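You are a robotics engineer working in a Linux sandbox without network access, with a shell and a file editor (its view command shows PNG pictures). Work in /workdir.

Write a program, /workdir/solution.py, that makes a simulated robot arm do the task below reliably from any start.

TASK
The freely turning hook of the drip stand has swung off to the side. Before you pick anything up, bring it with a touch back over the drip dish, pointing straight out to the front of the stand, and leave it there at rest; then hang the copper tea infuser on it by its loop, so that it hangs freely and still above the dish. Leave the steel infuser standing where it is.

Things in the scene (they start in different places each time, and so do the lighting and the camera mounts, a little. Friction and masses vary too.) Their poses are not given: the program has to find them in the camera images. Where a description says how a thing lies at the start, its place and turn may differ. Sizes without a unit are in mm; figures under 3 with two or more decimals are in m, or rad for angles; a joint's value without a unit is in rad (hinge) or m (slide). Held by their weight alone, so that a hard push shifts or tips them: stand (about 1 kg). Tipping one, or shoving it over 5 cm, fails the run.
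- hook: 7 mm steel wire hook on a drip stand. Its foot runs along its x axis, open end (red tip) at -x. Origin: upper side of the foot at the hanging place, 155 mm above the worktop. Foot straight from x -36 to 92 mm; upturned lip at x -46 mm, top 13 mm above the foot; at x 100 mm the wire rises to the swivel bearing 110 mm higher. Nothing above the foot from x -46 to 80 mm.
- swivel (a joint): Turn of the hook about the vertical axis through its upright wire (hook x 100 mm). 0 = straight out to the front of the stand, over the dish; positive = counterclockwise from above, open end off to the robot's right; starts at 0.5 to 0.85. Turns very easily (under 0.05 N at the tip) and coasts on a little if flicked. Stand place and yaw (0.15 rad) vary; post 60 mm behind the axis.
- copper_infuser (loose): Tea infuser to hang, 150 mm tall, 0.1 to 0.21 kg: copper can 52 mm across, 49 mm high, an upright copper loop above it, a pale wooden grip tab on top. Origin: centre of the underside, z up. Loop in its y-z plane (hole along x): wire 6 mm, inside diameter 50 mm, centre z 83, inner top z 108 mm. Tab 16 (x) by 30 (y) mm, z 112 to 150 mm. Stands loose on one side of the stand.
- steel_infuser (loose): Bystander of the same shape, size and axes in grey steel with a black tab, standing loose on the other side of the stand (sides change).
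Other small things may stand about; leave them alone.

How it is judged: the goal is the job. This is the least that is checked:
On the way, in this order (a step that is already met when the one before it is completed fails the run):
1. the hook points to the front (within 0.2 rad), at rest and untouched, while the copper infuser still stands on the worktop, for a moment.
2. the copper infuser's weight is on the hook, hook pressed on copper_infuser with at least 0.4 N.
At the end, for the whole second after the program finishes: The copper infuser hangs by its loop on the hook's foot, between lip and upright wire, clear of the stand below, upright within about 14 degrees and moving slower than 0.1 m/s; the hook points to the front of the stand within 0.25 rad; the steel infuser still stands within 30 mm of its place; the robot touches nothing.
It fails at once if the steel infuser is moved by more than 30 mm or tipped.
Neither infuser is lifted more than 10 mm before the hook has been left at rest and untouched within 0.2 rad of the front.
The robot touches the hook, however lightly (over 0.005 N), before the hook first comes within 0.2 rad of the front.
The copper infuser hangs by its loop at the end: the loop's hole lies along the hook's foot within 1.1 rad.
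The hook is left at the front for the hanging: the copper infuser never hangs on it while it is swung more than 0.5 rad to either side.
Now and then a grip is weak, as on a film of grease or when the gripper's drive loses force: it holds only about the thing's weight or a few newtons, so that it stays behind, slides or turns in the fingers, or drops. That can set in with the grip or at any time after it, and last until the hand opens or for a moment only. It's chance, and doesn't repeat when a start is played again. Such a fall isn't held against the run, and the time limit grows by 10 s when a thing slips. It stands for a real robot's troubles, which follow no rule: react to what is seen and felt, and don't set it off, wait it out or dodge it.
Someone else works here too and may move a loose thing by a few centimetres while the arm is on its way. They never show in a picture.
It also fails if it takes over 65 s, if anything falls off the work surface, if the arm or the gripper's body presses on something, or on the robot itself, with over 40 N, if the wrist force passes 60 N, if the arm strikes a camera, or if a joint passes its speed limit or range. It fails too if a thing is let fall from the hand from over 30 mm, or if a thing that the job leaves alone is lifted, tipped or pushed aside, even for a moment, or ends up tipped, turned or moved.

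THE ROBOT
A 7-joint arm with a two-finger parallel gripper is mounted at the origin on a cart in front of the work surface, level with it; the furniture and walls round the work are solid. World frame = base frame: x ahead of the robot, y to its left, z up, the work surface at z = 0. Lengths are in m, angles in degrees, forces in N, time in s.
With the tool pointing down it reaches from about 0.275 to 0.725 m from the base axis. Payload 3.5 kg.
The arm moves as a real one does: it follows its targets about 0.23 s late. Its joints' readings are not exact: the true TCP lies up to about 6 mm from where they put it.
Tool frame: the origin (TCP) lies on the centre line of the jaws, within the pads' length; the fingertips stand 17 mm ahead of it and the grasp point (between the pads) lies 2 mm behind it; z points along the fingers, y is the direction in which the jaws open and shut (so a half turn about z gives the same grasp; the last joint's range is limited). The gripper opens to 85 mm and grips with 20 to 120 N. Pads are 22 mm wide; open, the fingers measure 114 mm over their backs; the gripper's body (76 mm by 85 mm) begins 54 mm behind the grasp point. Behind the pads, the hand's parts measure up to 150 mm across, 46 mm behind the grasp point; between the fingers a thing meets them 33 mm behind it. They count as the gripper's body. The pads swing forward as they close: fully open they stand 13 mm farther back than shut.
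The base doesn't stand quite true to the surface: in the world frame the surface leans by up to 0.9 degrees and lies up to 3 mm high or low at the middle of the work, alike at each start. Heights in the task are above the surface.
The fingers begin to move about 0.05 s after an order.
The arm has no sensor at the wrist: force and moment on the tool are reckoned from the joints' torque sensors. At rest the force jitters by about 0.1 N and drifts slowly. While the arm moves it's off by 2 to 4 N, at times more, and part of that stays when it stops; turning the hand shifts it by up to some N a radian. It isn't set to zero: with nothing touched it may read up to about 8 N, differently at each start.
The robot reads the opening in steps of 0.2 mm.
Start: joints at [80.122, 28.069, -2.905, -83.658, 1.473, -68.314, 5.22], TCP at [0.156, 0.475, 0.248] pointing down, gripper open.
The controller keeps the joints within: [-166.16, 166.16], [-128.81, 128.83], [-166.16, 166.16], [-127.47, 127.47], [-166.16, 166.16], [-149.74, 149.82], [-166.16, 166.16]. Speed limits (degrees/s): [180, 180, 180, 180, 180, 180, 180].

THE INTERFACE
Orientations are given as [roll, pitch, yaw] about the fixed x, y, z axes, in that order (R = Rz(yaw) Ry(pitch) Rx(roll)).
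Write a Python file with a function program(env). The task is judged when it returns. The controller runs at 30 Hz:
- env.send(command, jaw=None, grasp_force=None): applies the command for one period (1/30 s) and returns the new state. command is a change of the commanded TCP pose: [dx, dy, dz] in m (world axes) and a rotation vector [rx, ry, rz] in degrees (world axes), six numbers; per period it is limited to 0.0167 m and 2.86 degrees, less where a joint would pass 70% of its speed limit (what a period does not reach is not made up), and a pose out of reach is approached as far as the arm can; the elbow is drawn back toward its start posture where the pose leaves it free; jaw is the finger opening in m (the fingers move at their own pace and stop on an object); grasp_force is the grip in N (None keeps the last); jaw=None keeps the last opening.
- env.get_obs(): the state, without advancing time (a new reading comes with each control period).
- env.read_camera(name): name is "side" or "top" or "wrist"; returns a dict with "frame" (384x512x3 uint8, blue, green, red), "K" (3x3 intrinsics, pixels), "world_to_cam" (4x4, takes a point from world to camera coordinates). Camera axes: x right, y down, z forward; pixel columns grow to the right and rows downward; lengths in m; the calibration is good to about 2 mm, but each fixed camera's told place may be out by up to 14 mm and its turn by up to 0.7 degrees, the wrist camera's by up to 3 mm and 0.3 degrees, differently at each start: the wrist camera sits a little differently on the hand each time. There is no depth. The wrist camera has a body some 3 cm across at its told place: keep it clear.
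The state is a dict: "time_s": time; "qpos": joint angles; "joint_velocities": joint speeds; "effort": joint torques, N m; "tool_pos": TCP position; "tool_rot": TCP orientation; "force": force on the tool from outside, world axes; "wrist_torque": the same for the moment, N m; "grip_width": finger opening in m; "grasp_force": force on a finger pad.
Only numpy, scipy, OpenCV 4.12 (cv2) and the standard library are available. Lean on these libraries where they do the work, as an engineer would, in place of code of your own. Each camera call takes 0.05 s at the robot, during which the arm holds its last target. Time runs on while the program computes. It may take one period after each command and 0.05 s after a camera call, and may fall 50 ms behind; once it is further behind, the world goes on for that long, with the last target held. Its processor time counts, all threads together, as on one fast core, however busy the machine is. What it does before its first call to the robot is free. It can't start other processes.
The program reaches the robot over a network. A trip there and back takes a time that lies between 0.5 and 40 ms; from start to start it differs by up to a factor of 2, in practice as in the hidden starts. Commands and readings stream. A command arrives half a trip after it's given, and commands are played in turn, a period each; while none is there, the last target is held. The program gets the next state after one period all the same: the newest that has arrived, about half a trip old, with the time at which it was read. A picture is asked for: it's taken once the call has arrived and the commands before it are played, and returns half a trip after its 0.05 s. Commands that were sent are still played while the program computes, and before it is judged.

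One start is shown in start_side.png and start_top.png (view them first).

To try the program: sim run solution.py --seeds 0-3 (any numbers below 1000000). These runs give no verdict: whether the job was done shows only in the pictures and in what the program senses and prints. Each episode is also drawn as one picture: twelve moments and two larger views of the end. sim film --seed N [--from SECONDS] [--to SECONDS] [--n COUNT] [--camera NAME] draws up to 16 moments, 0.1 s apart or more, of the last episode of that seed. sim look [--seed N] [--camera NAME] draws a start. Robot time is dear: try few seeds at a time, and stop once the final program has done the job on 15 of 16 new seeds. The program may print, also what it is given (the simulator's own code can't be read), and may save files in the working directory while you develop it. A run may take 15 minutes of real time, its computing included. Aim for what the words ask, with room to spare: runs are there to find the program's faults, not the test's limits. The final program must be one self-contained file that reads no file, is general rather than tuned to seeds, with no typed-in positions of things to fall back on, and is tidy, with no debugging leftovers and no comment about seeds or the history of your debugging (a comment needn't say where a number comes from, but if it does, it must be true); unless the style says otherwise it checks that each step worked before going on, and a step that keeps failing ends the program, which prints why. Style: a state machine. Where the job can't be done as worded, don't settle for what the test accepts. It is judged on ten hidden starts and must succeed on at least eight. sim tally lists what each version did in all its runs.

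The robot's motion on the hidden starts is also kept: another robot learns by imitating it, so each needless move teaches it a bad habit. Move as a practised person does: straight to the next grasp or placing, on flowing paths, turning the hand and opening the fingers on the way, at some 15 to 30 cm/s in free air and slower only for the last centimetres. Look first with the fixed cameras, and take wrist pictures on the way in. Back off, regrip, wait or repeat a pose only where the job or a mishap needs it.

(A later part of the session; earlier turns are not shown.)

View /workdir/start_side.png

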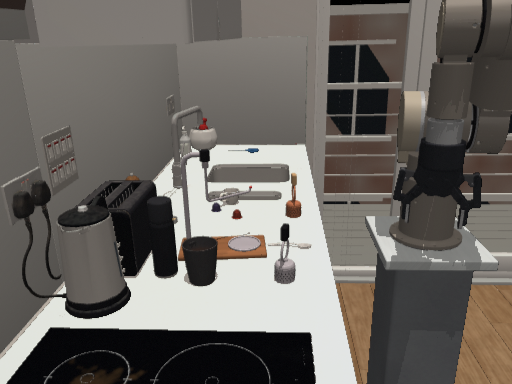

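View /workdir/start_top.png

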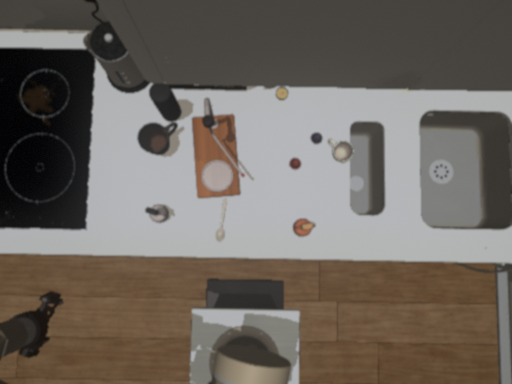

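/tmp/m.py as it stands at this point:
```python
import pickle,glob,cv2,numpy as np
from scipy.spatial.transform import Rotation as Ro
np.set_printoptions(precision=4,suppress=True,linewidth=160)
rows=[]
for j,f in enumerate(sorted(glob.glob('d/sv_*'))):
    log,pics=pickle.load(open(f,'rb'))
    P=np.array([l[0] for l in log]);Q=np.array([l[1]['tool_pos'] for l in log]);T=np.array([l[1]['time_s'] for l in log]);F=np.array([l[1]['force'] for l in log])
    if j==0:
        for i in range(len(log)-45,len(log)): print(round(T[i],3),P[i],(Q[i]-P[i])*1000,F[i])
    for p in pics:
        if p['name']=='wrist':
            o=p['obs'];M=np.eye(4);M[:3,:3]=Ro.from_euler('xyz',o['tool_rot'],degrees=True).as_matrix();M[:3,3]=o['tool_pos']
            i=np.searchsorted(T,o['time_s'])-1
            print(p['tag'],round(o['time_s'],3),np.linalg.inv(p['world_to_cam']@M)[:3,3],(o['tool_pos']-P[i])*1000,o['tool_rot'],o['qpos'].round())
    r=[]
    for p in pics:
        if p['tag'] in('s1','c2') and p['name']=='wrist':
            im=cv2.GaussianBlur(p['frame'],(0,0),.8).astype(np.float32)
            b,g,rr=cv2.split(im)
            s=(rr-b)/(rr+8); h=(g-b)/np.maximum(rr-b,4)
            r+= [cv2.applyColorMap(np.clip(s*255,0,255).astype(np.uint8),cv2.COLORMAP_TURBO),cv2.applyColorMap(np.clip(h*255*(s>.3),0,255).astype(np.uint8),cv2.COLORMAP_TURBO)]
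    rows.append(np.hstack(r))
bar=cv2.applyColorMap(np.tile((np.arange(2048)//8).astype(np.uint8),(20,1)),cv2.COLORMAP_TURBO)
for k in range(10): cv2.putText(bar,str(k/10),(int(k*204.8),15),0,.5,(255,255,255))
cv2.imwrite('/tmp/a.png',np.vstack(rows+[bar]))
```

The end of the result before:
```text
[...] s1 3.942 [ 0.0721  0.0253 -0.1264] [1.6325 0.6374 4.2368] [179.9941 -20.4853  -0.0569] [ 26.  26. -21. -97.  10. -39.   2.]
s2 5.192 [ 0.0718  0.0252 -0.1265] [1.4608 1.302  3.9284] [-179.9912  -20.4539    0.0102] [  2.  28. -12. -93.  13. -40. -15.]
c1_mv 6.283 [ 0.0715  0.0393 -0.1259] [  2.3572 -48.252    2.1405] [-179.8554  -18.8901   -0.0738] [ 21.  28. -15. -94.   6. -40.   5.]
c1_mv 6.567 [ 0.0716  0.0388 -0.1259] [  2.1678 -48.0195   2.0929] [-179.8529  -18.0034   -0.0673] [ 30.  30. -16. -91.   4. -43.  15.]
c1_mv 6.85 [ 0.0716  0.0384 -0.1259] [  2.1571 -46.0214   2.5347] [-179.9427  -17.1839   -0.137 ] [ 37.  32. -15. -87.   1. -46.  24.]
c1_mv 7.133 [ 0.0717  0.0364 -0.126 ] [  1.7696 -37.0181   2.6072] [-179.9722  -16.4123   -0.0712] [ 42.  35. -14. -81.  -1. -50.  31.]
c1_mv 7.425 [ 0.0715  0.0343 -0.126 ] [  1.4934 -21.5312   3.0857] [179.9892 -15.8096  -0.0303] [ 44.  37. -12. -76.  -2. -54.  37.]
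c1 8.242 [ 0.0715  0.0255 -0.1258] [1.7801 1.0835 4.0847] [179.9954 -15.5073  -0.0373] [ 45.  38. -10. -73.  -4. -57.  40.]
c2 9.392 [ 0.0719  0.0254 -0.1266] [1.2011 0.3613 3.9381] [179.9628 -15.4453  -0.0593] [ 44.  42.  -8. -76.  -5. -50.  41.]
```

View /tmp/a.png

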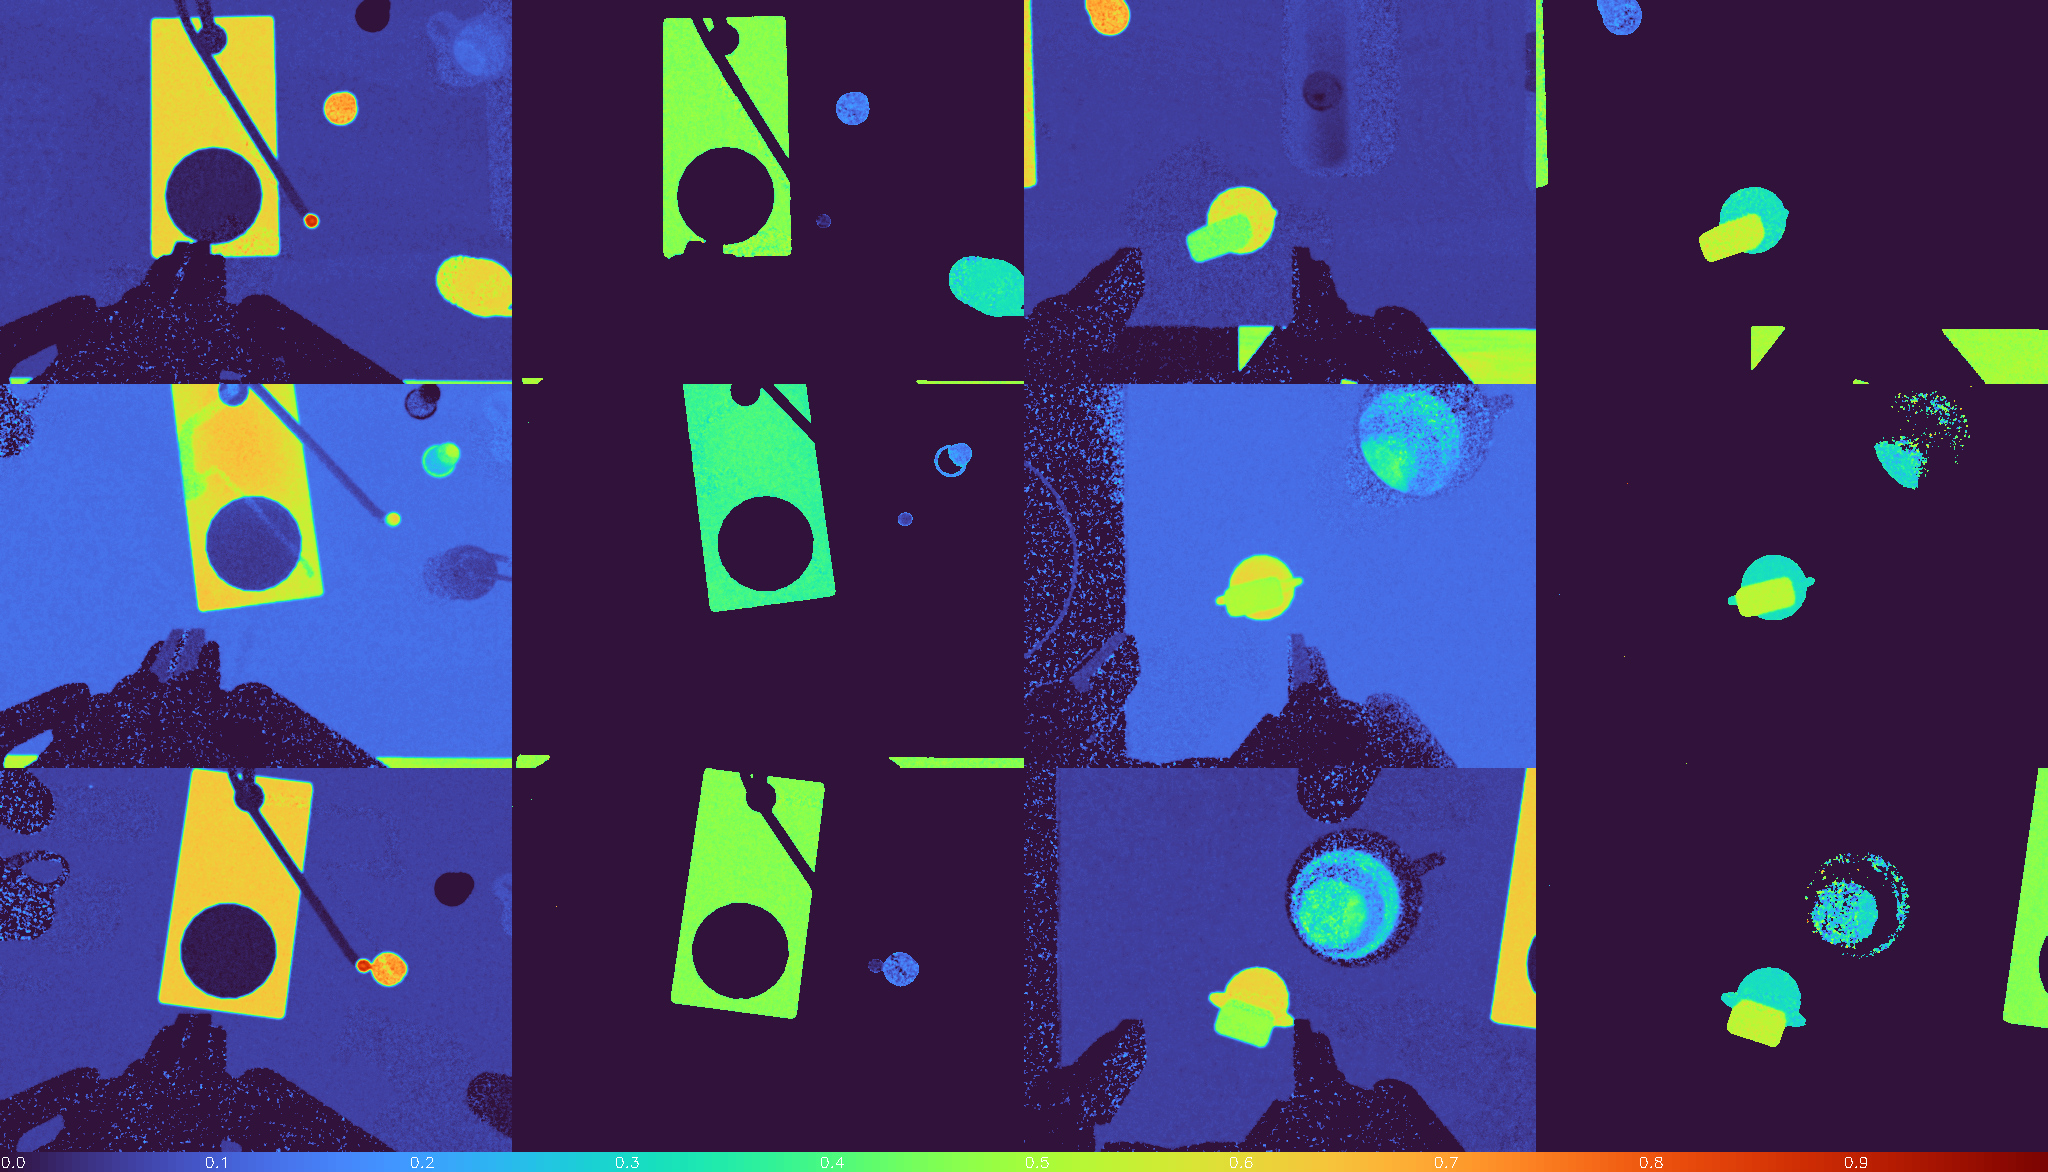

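```bash
cd /workdir; cat > /tmp/cal.py <<'E'
import pickle,glob,cv2,numpy as np
from scipy.optimize import least_squares
np.set_printoptions(precision=4,suppress=True,linewidth=160)
def proj(p,X):
    c=X@p['world_to_cam'][:3,:3].T+p['world_to_cam'][:3,3]; u=c@p['K'].T; return u[...,:2]/u[...,2:]
def ray(c,uv):
    T=np.linalg.inv(c['world_to_cam']); return T[:3,3],T[:3,:3]@np.linalg.inv(c['K'])@np.r_[uv,1]
def sd(pts,uv):
    h=uv[cv2.convexHull(uv.astype(np.float32),returnPoints=False)[:,0]]
    e=np.roll(h,-1,0)-h;n=np.c_[e[:,1],-e[:,0]]/np.linalg.norm(e,axis=1)[:,None]
    return (pts@n.T-(n*h).sum(1)).max(1)
a=np.linspace(0,2*np.pi,40,endpoint=False)
init=[(.52,-.035,0),(.51,0.0,.13),(.6,.01,-.13)]
for j,f in enumerate(sorted(glob.glob('d/sv_*'))):
    log,pics=pickle.load(open(f,'rb'))
    V=[];tips=[]
    for p in pics:
        if p['name']!='wrist' or p['obs']['time_s']<2.6 or p['obs']['time_s']>(6 if j==0 else 6.9): continue
        im=cv2.GaussianBlur(p['frame'],(0,0),.8).astype(np.float32);b,g,r=cv2.split(im)
        s=(r-b)/(r+8); h=(g-b)/np.maximum(r-b,4)
        m=((s>.36)&(h>.33)).astype(np.uint8)
        pts=np.vstack([c[:,0] for c in cv2.findContours(m,cv2.RETR_LIST,cv2.CHAIN_APPROX_NONE)[0] if len(c)>60]).astype(float)
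        pts=pts[(pts[:,1]>2)&(pts[:,1]<240)&(pts[:,0]>2)&(pts[:,0]<509)]
        V.append((p,pts))
        n,l,st,c=cv2.connectedComponentsWithStats(((s>.42)&(h<.09)&(r>35)).astype(np.uint8))
        if n>1:
            k=1+st[1:,4].argmax()
            if st[k,4]>80: tips.append((p,c[k],st[k,4]))
    def res(q):
        x,y,z,yaw,f,bk,w,t,rd,hd,gr=q
        R=np.array([[np.cos(yaw),-np.sin(yaw),0],[np.sin(yaw),np.cos(yaw),0],[0,0,1]])
        B=np.array([[i,k,l] for i in(f,bk) for k in(-w,w) for l in(0,t)])@R.T+[x,y,z]
        D=np.vstack([np.c_[rd*np.cos(a),rd*np.sin(a),a*0+zz] for zz in(t,hd)])+[x,y,z]
        return np.concatenate([np.maximum(sd(pts,proj(p,B)),-sd(pts,proj(p,D)))-gr for p,pts in V]+[[(t-.014)*300,(hd-.02)*300]])
    q=np.array([*init[j][:2],0,init[j][2],-.058,.178,.06,.014,.045,.02,-.5])
    for fs in(10,3,1,.6): q=least_squares(res,q,loss='cauchy',f_scale=fs,x_scale=[.001]*3+[.01]+[.001]*6+[1]).x
    print(q,np.median(abs(res(q))))
    i=0
    for p,pts in V:
        def r1(d):
            qq=q.copy();qq[:4]+=d[:4];qq[-1]+=d[4]; return res(qq)[i:i+len(pts)]
        print('   ',p['tag'],least_squares(r1,np.zeros(5),loss='cauchy',f_scale=.6,x_scale=[.001]*3+[.01,1]).x*[1000,1000,1000,57.3,1]);i+=len(pts)
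    s=least_squares(lambda X:np.concatenate([proj(p,X)-c for p,c,_ in tips]),[.5,-.1,.16])
    d=s.x-q[:3];c,sn=np.cos(q[3]),np.sin(q[3]);d=np.array([c*d[0]+sn*d[1],-sn*d[0]+c*d[1],d[2]])
    print(' tip',d,'rad',np.hypot(d[0]-.1,d[1]),'ang',np.arctan2(-d[1],.1-d[0]),s.fun.round(1),[t[2] for t in tips])
E
python3 /tmp/cal.py
```

```text
[ 0.4896 -0.0292  0.0016  0.0216 -0.0663  0.1947  0.0698  0.005   0.0439  0.0154 -5.1869] 0.44687183989495516
    s1_mv [ 0.3756  0.2547 -0.0219 -0.0755  0.0203]
    s1_mv [-0.123  -0.0492  0.8502 -0.0378 -0.1188]
    s1 [-0.1212 -0.4494  1.6901  0.0995 -0.1548]
    s2 [ 0.4254  1.3543 -2.6815 -0.0659  0.6344]
    c1_mv [-0.3916  0.9434 -0.4246  0.0708  0.722 ]
 tip [-0.0275 -0.0744  0.1618] rad 0.14759559023067287 ang 0.5285710578106801 [ 0.4  1.3 -0.1  0.8 -0.1  0.3 -0.4 -1.1  0.  -0.9] [np.int32(165), np.int32(158), np.int32(153), np.int32(201), np.int32(200)]
[ 0.5193 -0.0087  0.003   0.1301 -0.0639  0.1915  0.0673  0.0029  0.0461  0.0128 -2.8793] 0.5598416046591836
    s1_mv [ 0.1726  0.3545  0.5722 -0.0215 -0.0502]
    s1 [-0.039   0.1334  1.1083  0.0906 -0.1136]
    s2 [-0.1288 -0.5417  0.4367  0.1283  0.0419]
    c1_mv [-0.2035  0.1736  1.4871 -0.0042 -0.209 ]
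    c1_mv [-0.1122 -0.0686 -0.0337  0.0316  0.0597]
    c1_mv [-0.0732 -1.3127 -2.2202 -0.0113  0.4327]
 tip [-0.0209 -0.0839  0.1606] rad 0.14718502162400574 ang 0.6066811598180897 [ 0.3  0.5  0.4  0.6 -0.4 -0.3 -0.3 -0.7] [np.int32(100), np.int32(97), np.int32(166), np.int32(150)]
[ 0.5914  0.0195  0.0002 -0.1271 -0.0576  0.1869  0.0621  0.0048  0.0515  0.0149  2.414 ] 0.744883594135985
    s1_mv [ 0.8294 -1.2402  1.1825 -0.2725 -0.0321]
    s1_mv [ 0.1628 -0.8323  1.5275 -0.1725 -0.1303]
    s1 [-0.1529 -0.3994  1.5854 -0.0383 -0.1467]
    s2 [ 0.6694  0.5367 -1.4115  0.0323  0.396 ]
    c1_mv [-0.4101  0.5922  1.2131 -0.0747 -0.1772]
    c1_mv [-0.7363  0.8656  1.0206 -0.1901 -0.1168]
    c1_mv [-0.6428  0.3233 -0.7304 -0.1994  0.0416]
 tip [-0.0125 -0.0952  0.1619] rad 0.1474088079104985 ang 0.702322676695395 [-2.1  1.1 -1.2 -0.4 -0.1  0.2 -0.9  0.2  1.8 -0.7  2.  -0.8] [np.int32(159), np.int32(180), np.int32(151), np.int32(177), np.int32(161), np.int32(181)]
```

```bash
cd /workdir; sed -i 's/\[\[(t-.014)\*300,(hd-.02)\*300\]\]/[[(t-.012)*100,(hd-.02)*100]]/; s/x,y,z,yaw,f,bk,w,t,rd,hd,gr=q/x,y,z,yaw,f,bk,w,t,rd,hd,gr=q; gr=-.5 if FIX else gr/; s/^    q=np.array(\[\*init/    FIX=True\n&/; s/^    i=0/    i=0;FIX=False;q[-1]=-.5/' /tmp/cal.py; python3 /tmp/cal.py
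python3 - <<'E'
import pickle,glob,cv2,numpy as np
r=[]
for f in sorted(glob.glob('/workdir/d/sv_*')):
    log,pics=pickle.load(open(f,'rb'))
    for p in pics:
        if p['name']=='side' and p['tag']=='c2': r.append(cv2.resize(p['frame'][100:310,160:340],None,fx=3.5,fy=3.5,interpolation=cv2.INTER_CUBIC))
cv2.imwrite('/tmp/a.png',np.hstack(r))
E
```

View /tmp/a.png

```text
[ 0.4897 -0.0292  0.0008  0.0218 -0.0616  0.1896  0.0649  0.0061  0.0487  0.0157 -0.5   ] 0.4416558920443947
    s1_mv [ 0.3321  0.2997  0.1035 -0.0722 -0.0268]
    s1_mv [-0.1138 -0.0575  0.7751 -0.0484 -0.1122]
    s1 [-0.1203 -0.439   1.3366  0.0827 -0.1508]
    s2 [ 0.2937  1.38   -2.7073 -0.0671  0.6772]
    c1_mv [-0.3999  1.1053 -0.5654  0.0942  0.7987]
 tip [-0.0276 -0.0744  0.1626] rad 0.14768936576666647 ang 0.528237555505983 [ 0.4  1.3 -0.1  0.8 -0.1  0.3 -0.4 -1.1  0.  -0.9] [np.int32(165), np.int32(158), np.int32(153), np.int32(201), np.int32(200)]
[ 0.5193 -0.0087  0.0028  0.1301 -0.0614  0.1891  0.0649  0.0032  0.0485  0.0129 -0.5   ] 0.5658404043656518
    s1_mv [ 0.1292  0.3855  0.7117 -0.0193 -0.1226]
    s1 [-0.0673  0.1337  1.2096  0.0836 -0.1704]
    s2 [-0.0615 -0.5292  0.409   0.1288  0.1078]
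    c1_mv [-0.1924  0.1603  1.3979  0.0007 -0.1402]
    c1_mv [-0.1212 -0.0723 -0.0556  0.0285  0.0743]
    c1_mv [-0.0731 -1.3042 -2.2059 -0.0156  0.4047]
 tip [-0.0209 -0.0839  0.1608] rad 0.14719022775585022 ang 0.6066783692218286 [ 0.3  0.5  0.4  0.6 -0.4 -0.3 -0.3 -0.7] [np.int32(100), np.int32(97), np.int32(166), np.int32(150)]
[ 0.5914  0.0195  0.0005 -0.1269 -0.0607  0.19    0.0651  0.0044  0.0486  0.0148 -0.5   ] 0.7438857040650548
    s1_mv [ 0.8657 -1.2706  1.0441 -0.2922  0.052 ]
    s1_mv [ 0.1745 -0.8176  1.4636 -0.188  -0.0653]
    s1 [-0.2091 -0.3953  1.7977 -0.0396 -0.092 ]
    s2 [ 0.6278  0.4589 -1.2048  0.0262  0.365 ]
    c1_mv [-0.4262  0.5971  1.3436 -0.0765 -0.2551]
    c1_mv [-0.7502  0.8899  1.1024 -0.2036 -0.1807]
    c1_mv [-0.6435  0.3301 -0.7496 -0.2071  0.0577]
 tip [-0.0125 -0.0952  0.1616] rad 0.14740931943499536 ang 0.7021734049271944 [-2.1  1.1 -1.2 -0.4 -0.1  0.2 -0.9  0.2  1.8 -0.7  2.  -0.8] [np.int32(159), np.int32(180), np.int32(151), np.int32(177), np.int32(161), np.int32(181)]
```

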